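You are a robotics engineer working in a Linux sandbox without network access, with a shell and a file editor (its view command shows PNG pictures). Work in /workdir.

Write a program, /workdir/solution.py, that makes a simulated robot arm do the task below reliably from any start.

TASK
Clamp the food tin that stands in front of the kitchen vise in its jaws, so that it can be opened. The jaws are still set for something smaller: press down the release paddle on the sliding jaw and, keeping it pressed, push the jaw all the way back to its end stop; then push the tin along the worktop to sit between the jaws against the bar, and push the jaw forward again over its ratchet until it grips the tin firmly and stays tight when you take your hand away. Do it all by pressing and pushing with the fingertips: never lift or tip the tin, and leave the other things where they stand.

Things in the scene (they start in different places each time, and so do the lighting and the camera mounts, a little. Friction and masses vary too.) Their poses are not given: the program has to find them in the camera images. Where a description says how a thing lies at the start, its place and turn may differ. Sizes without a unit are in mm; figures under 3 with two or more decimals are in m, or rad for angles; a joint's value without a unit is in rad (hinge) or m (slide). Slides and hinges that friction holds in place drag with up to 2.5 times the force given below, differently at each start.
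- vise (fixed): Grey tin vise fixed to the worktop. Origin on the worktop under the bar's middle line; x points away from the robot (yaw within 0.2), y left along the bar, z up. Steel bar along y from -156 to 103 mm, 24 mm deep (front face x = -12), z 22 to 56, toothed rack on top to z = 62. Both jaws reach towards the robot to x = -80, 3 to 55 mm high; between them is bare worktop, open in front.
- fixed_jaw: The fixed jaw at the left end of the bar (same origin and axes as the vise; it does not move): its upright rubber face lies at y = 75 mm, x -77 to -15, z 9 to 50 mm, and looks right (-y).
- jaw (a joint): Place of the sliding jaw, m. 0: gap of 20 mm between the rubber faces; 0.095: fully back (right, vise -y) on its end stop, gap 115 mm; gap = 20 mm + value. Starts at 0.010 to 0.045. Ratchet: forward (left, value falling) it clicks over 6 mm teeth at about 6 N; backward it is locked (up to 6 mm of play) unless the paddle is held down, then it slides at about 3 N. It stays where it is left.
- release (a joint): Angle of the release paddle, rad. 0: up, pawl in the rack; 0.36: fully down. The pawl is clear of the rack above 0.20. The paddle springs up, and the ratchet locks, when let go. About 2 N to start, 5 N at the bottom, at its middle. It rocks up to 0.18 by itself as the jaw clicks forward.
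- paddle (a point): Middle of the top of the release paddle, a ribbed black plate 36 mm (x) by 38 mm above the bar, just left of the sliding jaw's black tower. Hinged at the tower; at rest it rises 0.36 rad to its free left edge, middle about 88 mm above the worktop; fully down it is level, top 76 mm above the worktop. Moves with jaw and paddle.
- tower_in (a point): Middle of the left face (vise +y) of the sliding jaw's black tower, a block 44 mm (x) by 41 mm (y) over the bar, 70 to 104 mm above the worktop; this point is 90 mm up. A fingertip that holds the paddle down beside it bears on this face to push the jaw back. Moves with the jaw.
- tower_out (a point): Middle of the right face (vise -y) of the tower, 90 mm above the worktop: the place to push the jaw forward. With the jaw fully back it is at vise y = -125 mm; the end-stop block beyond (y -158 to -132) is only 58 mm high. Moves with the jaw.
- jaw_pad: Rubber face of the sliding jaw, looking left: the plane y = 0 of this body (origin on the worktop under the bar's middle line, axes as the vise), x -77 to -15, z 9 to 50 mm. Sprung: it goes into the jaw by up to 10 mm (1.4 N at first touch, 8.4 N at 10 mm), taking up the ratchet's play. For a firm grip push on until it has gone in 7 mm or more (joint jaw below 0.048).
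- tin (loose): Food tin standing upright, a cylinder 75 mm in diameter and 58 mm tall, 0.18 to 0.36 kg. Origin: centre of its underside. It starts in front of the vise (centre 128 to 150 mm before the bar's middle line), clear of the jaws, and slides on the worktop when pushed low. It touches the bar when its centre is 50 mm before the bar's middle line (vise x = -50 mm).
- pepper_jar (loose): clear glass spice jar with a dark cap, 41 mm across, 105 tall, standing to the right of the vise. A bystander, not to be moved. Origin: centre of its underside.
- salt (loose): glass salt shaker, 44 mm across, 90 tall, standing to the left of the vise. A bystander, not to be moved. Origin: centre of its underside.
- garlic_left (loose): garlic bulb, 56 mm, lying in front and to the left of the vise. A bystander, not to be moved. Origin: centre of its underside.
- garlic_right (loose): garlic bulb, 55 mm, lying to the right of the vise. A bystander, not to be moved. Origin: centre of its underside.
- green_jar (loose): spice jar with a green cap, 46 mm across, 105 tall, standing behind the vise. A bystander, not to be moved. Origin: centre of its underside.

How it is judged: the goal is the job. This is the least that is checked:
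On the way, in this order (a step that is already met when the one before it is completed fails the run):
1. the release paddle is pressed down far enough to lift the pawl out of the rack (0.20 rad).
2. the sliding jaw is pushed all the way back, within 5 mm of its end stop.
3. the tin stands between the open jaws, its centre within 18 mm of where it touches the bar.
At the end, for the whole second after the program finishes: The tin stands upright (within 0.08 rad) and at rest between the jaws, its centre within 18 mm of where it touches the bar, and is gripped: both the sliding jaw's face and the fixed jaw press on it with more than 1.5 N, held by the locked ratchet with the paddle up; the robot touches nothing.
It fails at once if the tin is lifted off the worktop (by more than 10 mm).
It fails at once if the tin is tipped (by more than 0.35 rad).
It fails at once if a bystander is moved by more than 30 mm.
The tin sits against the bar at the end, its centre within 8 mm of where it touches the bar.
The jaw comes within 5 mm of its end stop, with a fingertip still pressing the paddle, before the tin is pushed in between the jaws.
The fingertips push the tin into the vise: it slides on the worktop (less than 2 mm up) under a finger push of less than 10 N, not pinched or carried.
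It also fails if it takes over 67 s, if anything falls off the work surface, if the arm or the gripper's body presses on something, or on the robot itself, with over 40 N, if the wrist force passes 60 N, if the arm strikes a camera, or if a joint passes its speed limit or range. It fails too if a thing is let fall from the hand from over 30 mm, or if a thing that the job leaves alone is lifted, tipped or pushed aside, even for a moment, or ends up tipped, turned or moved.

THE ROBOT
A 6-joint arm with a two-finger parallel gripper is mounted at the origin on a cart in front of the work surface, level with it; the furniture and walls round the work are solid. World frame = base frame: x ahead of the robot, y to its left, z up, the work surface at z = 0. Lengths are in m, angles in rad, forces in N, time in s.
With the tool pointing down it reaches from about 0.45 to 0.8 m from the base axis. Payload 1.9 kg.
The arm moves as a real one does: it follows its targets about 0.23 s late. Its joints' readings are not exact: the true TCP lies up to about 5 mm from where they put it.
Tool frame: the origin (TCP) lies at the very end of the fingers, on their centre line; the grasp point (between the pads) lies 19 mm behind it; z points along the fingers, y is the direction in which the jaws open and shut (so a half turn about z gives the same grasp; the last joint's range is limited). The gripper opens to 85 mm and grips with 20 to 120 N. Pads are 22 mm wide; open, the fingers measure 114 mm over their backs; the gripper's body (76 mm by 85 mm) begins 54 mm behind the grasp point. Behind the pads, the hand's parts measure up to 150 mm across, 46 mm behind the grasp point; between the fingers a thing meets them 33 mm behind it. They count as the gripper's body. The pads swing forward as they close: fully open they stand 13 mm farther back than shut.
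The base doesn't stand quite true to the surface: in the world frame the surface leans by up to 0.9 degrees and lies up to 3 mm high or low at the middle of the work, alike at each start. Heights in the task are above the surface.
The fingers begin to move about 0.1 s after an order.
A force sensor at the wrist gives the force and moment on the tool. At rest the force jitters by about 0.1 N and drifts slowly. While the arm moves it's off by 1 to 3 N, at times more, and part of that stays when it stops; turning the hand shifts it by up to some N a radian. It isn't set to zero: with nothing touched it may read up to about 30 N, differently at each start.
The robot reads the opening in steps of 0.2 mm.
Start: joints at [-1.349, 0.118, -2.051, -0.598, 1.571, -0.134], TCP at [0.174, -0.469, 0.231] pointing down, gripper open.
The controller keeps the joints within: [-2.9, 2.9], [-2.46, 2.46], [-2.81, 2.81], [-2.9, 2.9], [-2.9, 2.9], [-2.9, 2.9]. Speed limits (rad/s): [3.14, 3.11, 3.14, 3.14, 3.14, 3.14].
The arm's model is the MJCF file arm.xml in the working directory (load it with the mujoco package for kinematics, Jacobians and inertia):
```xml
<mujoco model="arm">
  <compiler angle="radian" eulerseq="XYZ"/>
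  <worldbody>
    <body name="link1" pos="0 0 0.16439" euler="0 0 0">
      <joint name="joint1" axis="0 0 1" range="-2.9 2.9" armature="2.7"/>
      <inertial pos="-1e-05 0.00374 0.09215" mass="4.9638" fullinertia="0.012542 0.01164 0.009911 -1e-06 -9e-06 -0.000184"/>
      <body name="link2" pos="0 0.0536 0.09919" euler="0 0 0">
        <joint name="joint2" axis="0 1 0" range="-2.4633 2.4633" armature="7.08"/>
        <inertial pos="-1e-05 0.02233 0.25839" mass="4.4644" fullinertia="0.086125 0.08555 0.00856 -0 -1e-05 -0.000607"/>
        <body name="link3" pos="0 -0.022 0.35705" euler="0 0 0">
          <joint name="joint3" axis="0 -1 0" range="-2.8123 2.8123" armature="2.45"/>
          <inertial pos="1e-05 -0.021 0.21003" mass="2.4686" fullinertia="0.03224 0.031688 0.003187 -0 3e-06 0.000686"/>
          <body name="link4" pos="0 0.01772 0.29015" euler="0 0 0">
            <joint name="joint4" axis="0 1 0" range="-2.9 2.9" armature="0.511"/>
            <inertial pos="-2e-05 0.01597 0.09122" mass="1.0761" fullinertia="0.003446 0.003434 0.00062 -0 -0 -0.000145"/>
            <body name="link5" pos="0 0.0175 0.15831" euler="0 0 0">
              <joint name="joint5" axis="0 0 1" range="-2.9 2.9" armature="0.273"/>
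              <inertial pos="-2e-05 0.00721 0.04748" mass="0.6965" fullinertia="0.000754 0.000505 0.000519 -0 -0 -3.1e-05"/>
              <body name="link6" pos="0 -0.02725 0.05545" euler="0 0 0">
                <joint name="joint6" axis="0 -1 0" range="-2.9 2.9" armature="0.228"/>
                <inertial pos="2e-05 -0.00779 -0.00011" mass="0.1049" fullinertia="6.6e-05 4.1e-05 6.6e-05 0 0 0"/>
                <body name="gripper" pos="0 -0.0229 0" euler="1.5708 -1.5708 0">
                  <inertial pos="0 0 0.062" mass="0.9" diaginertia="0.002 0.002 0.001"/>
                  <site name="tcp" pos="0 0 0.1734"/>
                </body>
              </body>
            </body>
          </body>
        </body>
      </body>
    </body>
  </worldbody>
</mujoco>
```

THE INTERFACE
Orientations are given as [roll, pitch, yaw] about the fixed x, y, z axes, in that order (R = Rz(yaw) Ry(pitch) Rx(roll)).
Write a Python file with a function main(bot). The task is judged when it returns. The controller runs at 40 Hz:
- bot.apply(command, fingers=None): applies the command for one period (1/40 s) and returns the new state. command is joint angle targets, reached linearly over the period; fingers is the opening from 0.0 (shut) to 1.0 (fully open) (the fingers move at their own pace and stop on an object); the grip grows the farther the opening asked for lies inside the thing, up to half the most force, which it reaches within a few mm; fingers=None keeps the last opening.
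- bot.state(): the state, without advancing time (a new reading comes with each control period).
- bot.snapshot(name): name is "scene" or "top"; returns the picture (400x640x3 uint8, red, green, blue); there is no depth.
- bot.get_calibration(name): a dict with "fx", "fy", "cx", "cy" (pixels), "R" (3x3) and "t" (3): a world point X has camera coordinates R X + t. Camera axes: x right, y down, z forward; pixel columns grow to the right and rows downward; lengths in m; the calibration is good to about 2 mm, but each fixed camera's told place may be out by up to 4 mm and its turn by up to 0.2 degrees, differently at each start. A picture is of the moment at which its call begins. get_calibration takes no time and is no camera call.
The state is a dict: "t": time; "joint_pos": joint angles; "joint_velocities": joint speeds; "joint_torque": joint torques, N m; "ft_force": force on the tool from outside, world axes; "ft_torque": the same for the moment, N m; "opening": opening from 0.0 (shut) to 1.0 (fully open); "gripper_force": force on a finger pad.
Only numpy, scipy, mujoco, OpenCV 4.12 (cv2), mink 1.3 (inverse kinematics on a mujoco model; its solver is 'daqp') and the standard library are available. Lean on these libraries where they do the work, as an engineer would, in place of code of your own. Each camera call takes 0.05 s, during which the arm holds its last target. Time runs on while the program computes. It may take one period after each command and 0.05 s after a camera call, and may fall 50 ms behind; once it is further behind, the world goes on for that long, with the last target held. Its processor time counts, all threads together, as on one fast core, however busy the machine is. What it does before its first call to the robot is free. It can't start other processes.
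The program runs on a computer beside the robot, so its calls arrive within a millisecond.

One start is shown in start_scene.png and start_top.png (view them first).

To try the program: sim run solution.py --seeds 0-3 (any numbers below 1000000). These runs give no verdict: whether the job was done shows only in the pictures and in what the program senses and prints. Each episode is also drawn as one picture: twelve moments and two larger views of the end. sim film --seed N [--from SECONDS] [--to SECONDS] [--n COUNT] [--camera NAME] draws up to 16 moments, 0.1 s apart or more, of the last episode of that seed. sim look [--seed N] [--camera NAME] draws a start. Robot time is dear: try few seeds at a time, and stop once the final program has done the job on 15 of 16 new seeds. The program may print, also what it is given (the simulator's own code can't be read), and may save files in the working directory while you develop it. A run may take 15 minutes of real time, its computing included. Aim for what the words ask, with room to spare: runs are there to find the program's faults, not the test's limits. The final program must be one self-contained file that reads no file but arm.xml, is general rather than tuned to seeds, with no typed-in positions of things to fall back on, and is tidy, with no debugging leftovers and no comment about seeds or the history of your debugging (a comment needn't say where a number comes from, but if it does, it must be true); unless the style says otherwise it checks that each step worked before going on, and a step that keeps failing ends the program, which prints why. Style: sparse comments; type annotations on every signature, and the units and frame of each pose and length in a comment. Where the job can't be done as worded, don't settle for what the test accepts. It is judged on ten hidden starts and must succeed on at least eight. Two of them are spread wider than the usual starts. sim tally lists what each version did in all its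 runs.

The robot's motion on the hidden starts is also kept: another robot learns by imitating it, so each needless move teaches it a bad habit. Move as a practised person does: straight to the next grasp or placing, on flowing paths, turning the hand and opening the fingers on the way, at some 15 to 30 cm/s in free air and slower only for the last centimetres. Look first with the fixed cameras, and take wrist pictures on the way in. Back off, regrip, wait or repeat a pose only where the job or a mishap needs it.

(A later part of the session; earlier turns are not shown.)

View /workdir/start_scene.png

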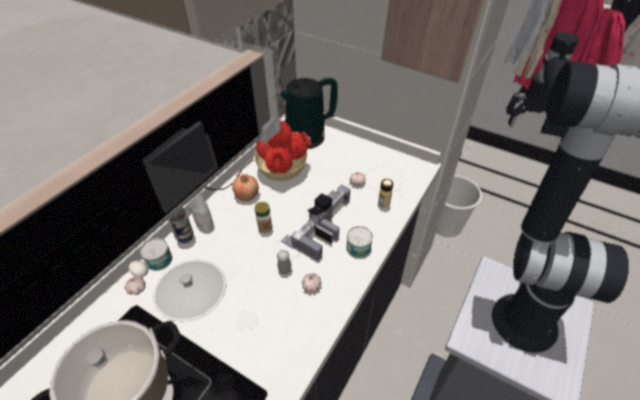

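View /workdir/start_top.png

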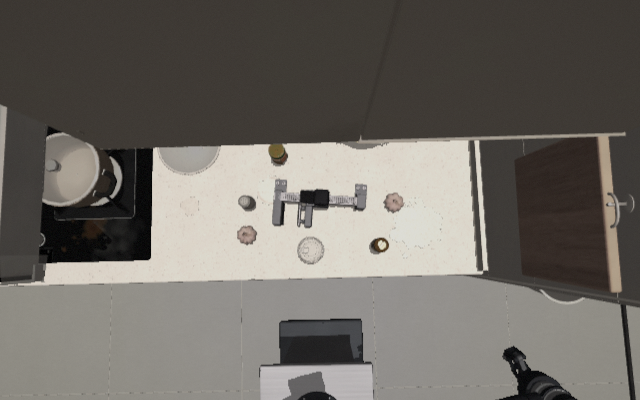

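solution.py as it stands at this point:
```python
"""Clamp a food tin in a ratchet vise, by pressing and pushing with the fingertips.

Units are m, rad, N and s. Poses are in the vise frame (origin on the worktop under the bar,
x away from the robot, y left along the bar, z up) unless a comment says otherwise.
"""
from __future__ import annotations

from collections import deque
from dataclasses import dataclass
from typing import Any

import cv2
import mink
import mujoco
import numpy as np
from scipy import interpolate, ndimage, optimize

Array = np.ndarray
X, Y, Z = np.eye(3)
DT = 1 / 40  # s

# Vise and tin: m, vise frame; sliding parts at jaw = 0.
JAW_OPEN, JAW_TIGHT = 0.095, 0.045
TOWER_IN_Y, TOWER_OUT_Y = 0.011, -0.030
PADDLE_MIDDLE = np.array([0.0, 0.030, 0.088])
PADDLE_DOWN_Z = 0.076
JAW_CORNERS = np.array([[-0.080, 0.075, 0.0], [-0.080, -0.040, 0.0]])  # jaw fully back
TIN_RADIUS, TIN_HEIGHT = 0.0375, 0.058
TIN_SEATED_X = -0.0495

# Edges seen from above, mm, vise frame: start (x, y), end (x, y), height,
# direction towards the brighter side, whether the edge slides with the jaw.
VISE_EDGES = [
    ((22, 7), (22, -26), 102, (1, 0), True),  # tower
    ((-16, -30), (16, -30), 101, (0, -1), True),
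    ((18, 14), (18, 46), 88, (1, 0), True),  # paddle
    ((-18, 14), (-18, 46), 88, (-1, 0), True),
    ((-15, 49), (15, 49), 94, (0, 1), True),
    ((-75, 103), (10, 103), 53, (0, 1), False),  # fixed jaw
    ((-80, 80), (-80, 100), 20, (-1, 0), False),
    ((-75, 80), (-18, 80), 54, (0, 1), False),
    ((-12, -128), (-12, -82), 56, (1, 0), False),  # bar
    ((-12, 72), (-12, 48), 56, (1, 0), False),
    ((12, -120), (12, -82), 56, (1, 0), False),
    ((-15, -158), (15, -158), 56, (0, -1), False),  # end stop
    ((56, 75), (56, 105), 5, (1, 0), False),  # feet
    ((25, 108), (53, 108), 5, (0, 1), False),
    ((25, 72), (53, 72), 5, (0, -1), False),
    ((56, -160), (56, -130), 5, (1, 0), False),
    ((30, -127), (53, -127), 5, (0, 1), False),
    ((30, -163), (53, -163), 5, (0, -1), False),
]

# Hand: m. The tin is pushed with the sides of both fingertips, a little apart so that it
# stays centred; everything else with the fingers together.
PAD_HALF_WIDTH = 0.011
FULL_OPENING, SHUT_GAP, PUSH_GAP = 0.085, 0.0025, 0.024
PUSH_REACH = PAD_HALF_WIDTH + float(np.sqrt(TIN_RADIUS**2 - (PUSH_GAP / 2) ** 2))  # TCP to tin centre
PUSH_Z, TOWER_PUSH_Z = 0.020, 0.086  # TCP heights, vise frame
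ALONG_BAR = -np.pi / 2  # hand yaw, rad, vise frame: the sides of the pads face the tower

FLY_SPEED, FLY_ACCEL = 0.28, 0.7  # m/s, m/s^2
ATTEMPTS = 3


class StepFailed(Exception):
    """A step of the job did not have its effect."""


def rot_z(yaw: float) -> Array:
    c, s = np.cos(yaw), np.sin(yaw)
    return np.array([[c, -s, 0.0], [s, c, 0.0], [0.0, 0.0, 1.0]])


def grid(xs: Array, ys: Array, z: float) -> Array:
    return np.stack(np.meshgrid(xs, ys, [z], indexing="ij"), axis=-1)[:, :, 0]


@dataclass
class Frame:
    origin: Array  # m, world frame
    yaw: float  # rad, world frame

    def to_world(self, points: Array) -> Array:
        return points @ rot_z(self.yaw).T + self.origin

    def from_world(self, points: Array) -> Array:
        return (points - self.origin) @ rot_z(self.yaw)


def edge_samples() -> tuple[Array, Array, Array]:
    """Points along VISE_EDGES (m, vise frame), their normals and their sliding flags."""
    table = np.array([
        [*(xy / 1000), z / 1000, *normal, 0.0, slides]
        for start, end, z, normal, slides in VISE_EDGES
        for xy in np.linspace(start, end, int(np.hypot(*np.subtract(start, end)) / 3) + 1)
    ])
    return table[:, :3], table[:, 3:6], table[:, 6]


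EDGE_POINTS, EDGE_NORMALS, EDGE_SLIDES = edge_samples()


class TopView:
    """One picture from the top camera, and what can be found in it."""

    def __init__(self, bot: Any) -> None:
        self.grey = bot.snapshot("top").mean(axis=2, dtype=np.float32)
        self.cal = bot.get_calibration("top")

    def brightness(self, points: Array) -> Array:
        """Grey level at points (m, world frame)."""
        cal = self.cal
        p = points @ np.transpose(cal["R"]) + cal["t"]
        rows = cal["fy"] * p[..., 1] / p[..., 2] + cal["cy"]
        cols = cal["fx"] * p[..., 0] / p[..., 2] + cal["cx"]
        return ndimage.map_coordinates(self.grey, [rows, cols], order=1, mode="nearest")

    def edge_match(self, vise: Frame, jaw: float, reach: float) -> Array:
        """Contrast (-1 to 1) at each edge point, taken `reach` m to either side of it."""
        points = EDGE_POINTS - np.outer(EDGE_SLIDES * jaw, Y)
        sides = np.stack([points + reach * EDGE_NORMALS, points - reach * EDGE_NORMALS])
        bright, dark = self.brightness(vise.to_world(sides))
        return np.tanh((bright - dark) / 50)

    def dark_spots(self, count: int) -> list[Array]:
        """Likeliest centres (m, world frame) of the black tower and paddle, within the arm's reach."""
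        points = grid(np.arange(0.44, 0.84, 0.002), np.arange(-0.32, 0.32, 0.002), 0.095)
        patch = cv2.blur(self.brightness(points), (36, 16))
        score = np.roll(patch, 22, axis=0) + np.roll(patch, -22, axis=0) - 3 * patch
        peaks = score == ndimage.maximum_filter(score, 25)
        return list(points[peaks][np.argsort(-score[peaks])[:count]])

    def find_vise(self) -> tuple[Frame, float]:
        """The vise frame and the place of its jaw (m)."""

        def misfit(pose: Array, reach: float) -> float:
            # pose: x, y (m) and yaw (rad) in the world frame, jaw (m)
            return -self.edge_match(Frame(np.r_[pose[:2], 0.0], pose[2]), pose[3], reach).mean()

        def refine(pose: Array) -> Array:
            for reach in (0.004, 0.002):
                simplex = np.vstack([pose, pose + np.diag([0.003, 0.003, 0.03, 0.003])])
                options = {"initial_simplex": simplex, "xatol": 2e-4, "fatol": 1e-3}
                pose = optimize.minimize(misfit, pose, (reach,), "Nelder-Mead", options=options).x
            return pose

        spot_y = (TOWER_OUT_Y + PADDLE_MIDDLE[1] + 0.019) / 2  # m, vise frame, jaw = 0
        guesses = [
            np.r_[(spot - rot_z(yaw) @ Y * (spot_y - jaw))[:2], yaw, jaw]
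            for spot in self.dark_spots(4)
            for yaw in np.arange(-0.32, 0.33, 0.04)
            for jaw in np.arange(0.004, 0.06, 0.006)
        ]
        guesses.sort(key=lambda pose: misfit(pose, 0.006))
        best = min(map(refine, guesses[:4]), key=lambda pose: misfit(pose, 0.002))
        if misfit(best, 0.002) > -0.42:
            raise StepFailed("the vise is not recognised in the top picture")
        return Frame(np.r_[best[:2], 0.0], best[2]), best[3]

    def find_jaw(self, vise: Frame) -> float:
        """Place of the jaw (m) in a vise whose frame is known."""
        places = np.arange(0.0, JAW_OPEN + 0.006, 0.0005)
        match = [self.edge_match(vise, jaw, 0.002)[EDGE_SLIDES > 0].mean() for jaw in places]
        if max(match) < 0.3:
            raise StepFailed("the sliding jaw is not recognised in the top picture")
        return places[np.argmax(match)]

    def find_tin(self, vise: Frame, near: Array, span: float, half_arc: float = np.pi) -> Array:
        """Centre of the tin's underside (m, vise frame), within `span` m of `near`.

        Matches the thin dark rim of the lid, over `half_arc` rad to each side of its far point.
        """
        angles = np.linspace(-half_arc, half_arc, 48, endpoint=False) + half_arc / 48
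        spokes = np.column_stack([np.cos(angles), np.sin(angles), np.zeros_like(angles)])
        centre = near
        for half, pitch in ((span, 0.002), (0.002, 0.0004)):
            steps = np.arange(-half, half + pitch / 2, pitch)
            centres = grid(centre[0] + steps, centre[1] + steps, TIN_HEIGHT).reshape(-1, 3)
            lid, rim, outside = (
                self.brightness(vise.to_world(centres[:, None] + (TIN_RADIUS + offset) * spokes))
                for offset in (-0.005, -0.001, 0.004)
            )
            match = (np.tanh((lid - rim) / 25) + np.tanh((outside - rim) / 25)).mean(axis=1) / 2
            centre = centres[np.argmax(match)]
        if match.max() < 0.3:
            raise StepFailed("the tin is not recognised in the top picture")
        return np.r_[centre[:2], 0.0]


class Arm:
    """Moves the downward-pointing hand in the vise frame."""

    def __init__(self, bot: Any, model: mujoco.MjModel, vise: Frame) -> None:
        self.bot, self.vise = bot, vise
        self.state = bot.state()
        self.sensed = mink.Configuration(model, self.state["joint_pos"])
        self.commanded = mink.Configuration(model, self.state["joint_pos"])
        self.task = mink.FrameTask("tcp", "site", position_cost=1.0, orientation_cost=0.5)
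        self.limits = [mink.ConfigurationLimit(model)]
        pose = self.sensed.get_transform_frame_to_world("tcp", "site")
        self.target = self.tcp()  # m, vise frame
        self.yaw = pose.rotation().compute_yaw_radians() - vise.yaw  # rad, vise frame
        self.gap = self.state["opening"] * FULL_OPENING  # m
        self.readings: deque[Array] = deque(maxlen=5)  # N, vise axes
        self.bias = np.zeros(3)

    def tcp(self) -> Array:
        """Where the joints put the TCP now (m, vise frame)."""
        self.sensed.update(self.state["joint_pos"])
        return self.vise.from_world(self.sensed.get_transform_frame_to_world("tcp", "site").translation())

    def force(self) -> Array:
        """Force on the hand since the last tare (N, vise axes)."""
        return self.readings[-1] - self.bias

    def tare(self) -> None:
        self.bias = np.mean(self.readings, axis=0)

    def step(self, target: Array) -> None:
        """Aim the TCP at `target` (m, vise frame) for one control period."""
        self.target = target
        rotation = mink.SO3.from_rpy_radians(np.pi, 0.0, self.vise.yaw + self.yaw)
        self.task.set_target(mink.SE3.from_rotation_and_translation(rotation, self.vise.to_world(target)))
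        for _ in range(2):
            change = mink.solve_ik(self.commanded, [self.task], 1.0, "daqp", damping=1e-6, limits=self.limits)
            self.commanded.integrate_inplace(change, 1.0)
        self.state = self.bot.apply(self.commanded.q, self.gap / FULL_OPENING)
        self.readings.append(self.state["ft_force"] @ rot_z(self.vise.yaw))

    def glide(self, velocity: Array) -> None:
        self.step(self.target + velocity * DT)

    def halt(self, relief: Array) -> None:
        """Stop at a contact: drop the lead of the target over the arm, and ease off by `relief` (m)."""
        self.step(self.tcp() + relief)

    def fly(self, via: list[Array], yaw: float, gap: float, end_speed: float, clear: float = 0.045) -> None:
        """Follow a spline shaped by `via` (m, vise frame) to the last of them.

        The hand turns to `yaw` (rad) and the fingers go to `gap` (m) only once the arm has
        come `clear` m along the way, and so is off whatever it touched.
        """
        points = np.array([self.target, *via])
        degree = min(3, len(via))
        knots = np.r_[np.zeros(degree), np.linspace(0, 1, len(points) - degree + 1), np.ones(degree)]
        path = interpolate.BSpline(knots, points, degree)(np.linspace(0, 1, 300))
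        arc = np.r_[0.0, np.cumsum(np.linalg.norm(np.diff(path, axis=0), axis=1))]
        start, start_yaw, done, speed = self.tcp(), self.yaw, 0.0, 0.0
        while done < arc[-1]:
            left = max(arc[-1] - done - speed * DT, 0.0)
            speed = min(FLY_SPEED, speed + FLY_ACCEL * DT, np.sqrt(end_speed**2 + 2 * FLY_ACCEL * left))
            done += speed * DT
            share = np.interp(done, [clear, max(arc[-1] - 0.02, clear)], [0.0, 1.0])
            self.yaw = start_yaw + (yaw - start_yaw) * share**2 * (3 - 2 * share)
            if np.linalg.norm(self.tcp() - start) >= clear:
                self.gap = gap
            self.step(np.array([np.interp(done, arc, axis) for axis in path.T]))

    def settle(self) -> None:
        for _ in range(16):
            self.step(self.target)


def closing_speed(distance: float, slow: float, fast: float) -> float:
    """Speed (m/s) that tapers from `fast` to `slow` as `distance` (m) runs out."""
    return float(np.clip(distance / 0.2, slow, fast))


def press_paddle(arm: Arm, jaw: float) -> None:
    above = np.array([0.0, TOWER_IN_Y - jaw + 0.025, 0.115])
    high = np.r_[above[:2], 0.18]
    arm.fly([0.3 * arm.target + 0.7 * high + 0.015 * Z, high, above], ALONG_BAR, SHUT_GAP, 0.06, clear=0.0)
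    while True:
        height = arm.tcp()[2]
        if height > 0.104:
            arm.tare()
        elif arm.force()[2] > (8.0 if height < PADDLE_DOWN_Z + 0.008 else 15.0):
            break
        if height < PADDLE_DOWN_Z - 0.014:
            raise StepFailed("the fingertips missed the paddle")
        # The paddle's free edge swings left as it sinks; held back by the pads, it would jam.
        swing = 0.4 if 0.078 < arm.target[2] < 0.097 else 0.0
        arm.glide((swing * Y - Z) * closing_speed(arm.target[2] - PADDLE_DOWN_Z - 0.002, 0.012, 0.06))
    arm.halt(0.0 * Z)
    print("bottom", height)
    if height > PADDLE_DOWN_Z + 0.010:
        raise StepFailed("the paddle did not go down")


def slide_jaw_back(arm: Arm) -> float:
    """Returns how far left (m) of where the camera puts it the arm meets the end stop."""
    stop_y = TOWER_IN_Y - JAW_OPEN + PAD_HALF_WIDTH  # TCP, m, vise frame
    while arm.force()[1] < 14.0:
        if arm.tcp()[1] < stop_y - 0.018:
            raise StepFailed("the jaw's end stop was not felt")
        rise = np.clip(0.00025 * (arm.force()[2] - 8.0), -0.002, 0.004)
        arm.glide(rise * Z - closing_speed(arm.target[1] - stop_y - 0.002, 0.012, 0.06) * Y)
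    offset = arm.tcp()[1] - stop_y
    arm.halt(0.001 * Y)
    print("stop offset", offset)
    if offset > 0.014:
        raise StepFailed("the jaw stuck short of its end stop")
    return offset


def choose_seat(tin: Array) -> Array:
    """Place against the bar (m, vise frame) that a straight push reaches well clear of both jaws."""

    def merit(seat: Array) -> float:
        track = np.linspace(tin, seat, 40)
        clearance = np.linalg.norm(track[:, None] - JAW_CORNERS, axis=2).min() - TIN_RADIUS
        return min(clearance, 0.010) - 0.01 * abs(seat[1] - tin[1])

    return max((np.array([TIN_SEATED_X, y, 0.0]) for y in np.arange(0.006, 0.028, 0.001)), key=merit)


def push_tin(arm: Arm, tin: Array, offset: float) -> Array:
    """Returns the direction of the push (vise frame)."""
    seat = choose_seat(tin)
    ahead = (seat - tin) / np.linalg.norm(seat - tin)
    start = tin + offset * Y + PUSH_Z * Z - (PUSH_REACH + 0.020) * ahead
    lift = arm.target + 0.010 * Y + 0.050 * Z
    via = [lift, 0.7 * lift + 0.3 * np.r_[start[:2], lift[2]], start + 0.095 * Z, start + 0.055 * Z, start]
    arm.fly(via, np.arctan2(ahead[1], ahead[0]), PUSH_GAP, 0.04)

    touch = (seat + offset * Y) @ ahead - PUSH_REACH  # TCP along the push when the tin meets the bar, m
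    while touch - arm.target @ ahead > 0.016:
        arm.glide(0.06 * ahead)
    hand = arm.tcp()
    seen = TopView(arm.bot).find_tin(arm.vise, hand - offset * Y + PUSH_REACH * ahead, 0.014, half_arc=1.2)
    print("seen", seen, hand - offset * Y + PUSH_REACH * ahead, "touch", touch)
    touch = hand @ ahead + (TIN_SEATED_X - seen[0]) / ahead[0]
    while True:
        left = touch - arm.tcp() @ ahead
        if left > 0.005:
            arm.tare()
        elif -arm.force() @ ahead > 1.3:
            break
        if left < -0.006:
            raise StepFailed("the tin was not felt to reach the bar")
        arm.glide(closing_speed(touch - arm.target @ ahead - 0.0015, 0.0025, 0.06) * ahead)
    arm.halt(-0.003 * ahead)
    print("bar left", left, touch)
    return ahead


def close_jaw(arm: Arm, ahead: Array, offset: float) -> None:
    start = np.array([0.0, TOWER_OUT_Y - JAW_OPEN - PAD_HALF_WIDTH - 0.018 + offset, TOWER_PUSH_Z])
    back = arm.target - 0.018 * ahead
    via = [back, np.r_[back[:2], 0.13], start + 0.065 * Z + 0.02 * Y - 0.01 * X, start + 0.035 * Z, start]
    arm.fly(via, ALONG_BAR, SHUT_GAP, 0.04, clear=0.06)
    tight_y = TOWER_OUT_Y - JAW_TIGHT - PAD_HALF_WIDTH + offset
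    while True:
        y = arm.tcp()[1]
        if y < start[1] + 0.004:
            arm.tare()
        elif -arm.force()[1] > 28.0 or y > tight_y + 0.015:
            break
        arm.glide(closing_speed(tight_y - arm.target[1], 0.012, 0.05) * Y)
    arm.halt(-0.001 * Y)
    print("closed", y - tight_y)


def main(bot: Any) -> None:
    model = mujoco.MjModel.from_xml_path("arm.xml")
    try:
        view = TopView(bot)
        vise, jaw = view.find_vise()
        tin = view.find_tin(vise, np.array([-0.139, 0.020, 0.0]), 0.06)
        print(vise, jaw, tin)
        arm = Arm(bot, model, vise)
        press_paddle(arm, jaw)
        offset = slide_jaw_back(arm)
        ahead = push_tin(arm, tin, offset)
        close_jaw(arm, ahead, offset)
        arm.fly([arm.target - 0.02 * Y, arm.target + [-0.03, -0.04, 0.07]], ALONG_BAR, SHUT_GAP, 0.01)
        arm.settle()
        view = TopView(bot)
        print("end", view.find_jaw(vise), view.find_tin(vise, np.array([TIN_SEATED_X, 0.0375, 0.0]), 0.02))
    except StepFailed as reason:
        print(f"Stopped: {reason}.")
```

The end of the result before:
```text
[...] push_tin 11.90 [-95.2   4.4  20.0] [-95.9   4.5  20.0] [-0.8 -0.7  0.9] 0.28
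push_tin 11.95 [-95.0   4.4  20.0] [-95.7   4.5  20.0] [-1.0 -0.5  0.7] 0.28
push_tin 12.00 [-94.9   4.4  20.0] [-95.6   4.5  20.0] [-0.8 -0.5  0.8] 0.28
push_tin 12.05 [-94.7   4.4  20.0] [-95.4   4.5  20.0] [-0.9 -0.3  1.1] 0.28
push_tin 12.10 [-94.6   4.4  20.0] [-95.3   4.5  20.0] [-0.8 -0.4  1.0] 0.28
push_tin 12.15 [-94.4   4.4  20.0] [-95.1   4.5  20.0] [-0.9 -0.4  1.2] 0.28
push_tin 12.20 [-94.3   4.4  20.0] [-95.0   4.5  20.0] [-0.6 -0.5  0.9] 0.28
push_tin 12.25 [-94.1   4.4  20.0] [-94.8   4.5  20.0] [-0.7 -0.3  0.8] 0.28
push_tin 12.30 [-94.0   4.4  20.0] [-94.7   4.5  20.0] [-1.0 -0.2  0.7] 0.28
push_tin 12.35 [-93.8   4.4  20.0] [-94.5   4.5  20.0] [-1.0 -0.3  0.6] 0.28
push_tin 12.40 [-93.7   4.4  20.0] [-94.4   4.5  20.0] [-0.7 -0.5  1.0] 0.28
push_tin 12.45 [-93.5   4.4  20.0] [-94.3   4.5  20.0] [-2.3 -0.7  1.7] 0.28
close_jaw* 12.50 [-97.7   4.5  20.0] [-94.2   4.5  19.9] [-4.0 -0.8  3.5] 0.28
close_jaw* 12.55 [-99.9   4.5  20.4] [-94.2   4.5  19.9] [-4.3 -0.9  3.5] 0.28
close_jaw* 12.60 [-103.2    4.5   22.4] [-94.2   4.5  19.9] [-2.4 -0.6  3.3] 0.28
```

```bash
cd /workdir; python - <<'E'
s=open('work.py').read()
a=s.index("    def push_tin("); b=s.index("    def close_jaw(")
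s=s[:a]+'''    def reach_behind_tin(self, ahead: Array) -> None:
        """Bring the fingertips down behind the tin, facing `ahead` (unit vector, vise frame)."""
        arm = self.arm
        start = self.tin + self.offset * Y + PUSH_Z * Z - (PUSH_REACH + STANDOFF) * ahead  # TCP, m, vise frame
        via = [*arm.lift_off(0.135), start + 0.105 * Z - 0.004 * ahead, start + 0.055 * Z - 0.008 * ahead, start]
        arm.fly(via, np.arctan2(ahead[1], ahead[0]), PUSH_GAP, 0.04, clear=0.04)
        self.jaw = TopView(self.bot).find_jaw(self.vise)
        print("jaw open", self.jaw)  # DEV
        if not self.jaw_is_open():
            raise StepFailed("the jaw is not on its end stop")

    def sight_bar(self, ahead: Array) -> float | None:
        """Where the TCP will be when the pushed tin meets the bar (m along `ahead`, vise frame).

        Goes by the lid's far rim, so the arm's own error drops out; None if that is out of sight.
        """
        hand = self.arm.tcp()
        expected = hand - self.offset * Y + PUSH_REACH * ahead
        try:
            tin = TopView(self.bot).find_tin(self.vise, expected, 0.016, half_arc=1.2)
        except StepFailed:
            return None
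        print("seen-pred", tin - expected, "head", ahead)  # DEV
        return hand @ ahead + (TIN_SEATED_X - tin[0]) / ahead[0]

    def push_tin(self) -> None:
        arm = self.arm
        seat = choose_seat(self.tin)
        ahead = (seat - self.tin) / np.linalg.norm(seat - self.tin)
        self.reach_behind_tin(ahead)

        # TCP, m along `ahead` in the vise frame: on meeting the tin, and when that meets the bar
        meet, touch = (np.array([self.tin, seat]) + self.offset * Y) @ ahead - PUSH_REACH
        while arm.target @ ahead < touch - 0.018:
            travel = arm.tcp() @ ahead - meet
            if travel < -0.012:
                arm.tare()
            elif -arm.force() @ ahead > 5.5:
                arm.halt(-ahead, 0.003)
                raise StepFailed("the tin caught on something")
            arm.glide((0.04 if travel < 0.0 else 0.07) * ahead)

        sighted = self.sight_bar(ahead) if arm.tcp() @ ahead > meet + 0.012 else None
        touch, doubt = (touch, 0.012) if sighted is None else (sighted, 0.005)
        # The arm is stiff and late: only a crawl keeps the touch on the bar light.
        drag = deque([-arm.force() @ ahead], maxlen=6)  # N
        while (left := touch - arm.tcp() @ ahead) > -doubt:
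            push = -arm.force() @ ahead
            early = left > doubt + 0.001
            if push > max(np.mean(drag), 0.8) + (3.0 if early else 1.2):
                break
            if early:
                drag.append(push)
            arm.glide(taper(touch - doubt - arm.target @ ahead, 0.0035, 0.07) * ahead)
        arm.halt(-ahead, 0.003)
        print("bar left", left, "drag", np.mean(drag))  # DEV
        if not -doubt < left < doubt + 0.002:
            raise StepFailed("the tin was not felt to reach the bar")

'''+s[b:]
def R(x,y):
    global s
    assert s.count(x)==1,x
    s=s.replace(x,y)
R("JAW_OPEN, JAW_TIGHT = 0.095, 0.045","JAW_OPEN, JAW_GRIPPING, JAW_TIGHT = 0.095, 0.048, 0.045  # sprung face 7 mm and 10 mm in for the last two")
R("abs(self.jaw - JAW_TIGHT - 0.003) < 0.0045","abs(self.jaw - JAW_GRIPPING) < 0.004")
R("[-0.030, -0.135, 0.150]","[-0.050, -0.170, 0.155]")
R("ALONG_BAR = ","STANDOFF = 0.020  # the fingertips come down this far short of what they are to push\nALONG_BAR = ")
R("meet_y - 0.018, TOWER","meet_y - STANDOFF, TOWER")
R("        self.tare()\n\n    def lift_off","        self.away = np.zeros(3)\n        self.tare()\n\n    def lift_off")
R("self.away = Z  # direction","self.away = np.zeros(3)  # direction")
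R("\n\nFLY_SPEED","\n\nFLY_SPEED")
R('''    def to_world(self, points: Array) -> Array:
''','''    def to_world(self, points: Array) -> Array:
        """Points (m) from this frame into the world frame."""
''')
R('''    def from_world(self, points: Array) -> Array:
''','''    def from_world(self, points: Array) -> Array:
        """Points (m) from the world frame into this frame."""
''')
R('''def grid(xs: Array, ys: Array, z: float) -> Array:
''','''def grid(xs: Array, ys: Array, z: float) -> Array:
    """Level grid of points (m), in the frame of the arguments."""
''')
R('''    def glide(self, velocity: Array) -> None:
''','''    def glide(self, velocity: Array) -> None:
        """Move on at `velocity` (m/s, vise frame) for one control period."""
''')
R('''        """Follow a spline shaped by `via` (m, vise frame) to the last of them.''','''        """Follow a spline shaped by `via` (m, vise frame), reaching the last at `end_speed` m/s.''')
R("# Hand: m. The tin","# Hand: m. The tin")
R('''        meet_y, tight_y = TOWER_OUT_Y - PAD_HALF_WIDTH + self.offset - np.array([min(self.jaw, JAW_OPEN), JAW_TIGHT])
''','''        shut_y = TOWER_OUT_Y - PAD_HALF_WIDTH + self.offset
        meet_y, tight_y = shut_y - min(self.jaw, JAW_OPEN), shut_y - JAW_TIGHT
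''')
R("# TCP, m along vise y: on meeting the tower, and with the sprung face pressed right in","# TCP, m along vise y: at jaw = 0, on meeting the tower, with the sprung face right in")
R('''        self.vise, self.jaw = view.find_vise()  # jaw: m''','''        self.vise, self.jaw = view.find_vise()  # jaw: m back from its foremost place''')
R("# m along vise y: where the arm finds things less where the camera does","# m along vise y: where the arm feels things, minus where the camera sees them")
open('work.py','w').write(s)
open('solution.py','w').write(''.join(l for l in s.splitlines(True) if '# DEV' not in l))
E
rm logs/s_*
mk(){ cat work.py tail.py > $1; cat >> $1; }
mk f1.py <<'E'
_i=Job.__init__
def _init(s,*a): _i(s,*a); s.offset=-0.022
Job.__init__=_init
E
mk f2.py <<'E'
_i=Job.__init__
def _init(s,*a): _i(s,*a); s.offset=0.022
Job.__init__=_init
E
mk f3.py <<'E'
_c=choose_seat; _n=[0]
def choose_seat(t):
    _n[0]+=1
    return np.array([-0.05,0.052,0]) if _n[0]==1 else _c(t)
E
sim run f1.py --seeds 3 | grep -v -e drawn -e match; sim run f2.py --seeds 2 | grep -v -e drawn -e match; sim run f3.py --seeds 0 | grep -v -e drawn -e match
```

```text
seed 3: stopped at 3.90 s: the force at the wrist passed 60 N (3.9 s, 0.19 s of it while the program computed)
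  peaks (forces smoothed over 0.04 s; joint_speed as a share of its limit): {'wrist_N': 60.16, 'joint_speed': 0.25}
  printed:
    Frame(origin=array([0.69010358, 0.04335878, 0.        ]), yaw=np.float64(0.03331183721484349)) 0.013573132209297992 [-0.1484  0.01    0.    ]
    bottom 0.101967642235084
    logs/s_0.69_0.04_0.03.pkl
1 run
seed 2: ran (23.53 s, 0.38 s of it while the program computed)
  peaks (forces smoothed over 0.04 s; joint_speed as a share of its limit): {'wrist_N': 21.87, 'joint_speed': 0.71}
  printed:
    Frame(origin=array([0.68522604, 0.04351257, 0.        ]), yaw=np.float64(-0.09938933850721449)) 0.02936686283638265 [-0.1368  0.006   0.    ]
    bottom 0.06377313107371979
    end 0.029500000000000002 [-0.1368  0.006   0.    ]
    Not done: the fingertips missed the paddle.
    bottom 0.07429114989363358
    stop offset -0.006052971127354034
    jaw open 0.095
    seen-pred [-0.002      -0.0004     -0.01987334] head [0.997551   0.06994285 0.        ]
    bar left 0.003680692622321846 drag 0.6275809590709847
    closed 0.00011654193907625898 [  3.75946385 -21.24299262   3.6202915 ]
    end 0.0485 [-0.0504  0.0344  0.    ]
    The tin is clamped.
    logs/s_0.69_0.04_-0.10.pkl
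1 run
seed 0: stopped at 9.61 s: the force at the wrist passed 60 N (9.61 s, 0.17 s of it while the program computed)
  peaks (forces smoothed over 0.04 s; joint_speed as a share of its limit): {'wrist_N': 61.29, 'joint_speed': 0.71}
  printed:
    Frame(origin=array([ 0.625403  , -0.08949239,  0.        ]), yaw=np.float64(-0.1936558628967874)) 0.03510856841750475 [-0.1312  0.04    0.    ]
    bottom 0.07254977817924652
    stop offset -0.006331434677216474
    jaw open 0.0945
    logs/s_0.63_-0.09_-0.19.pkl
1 run
```

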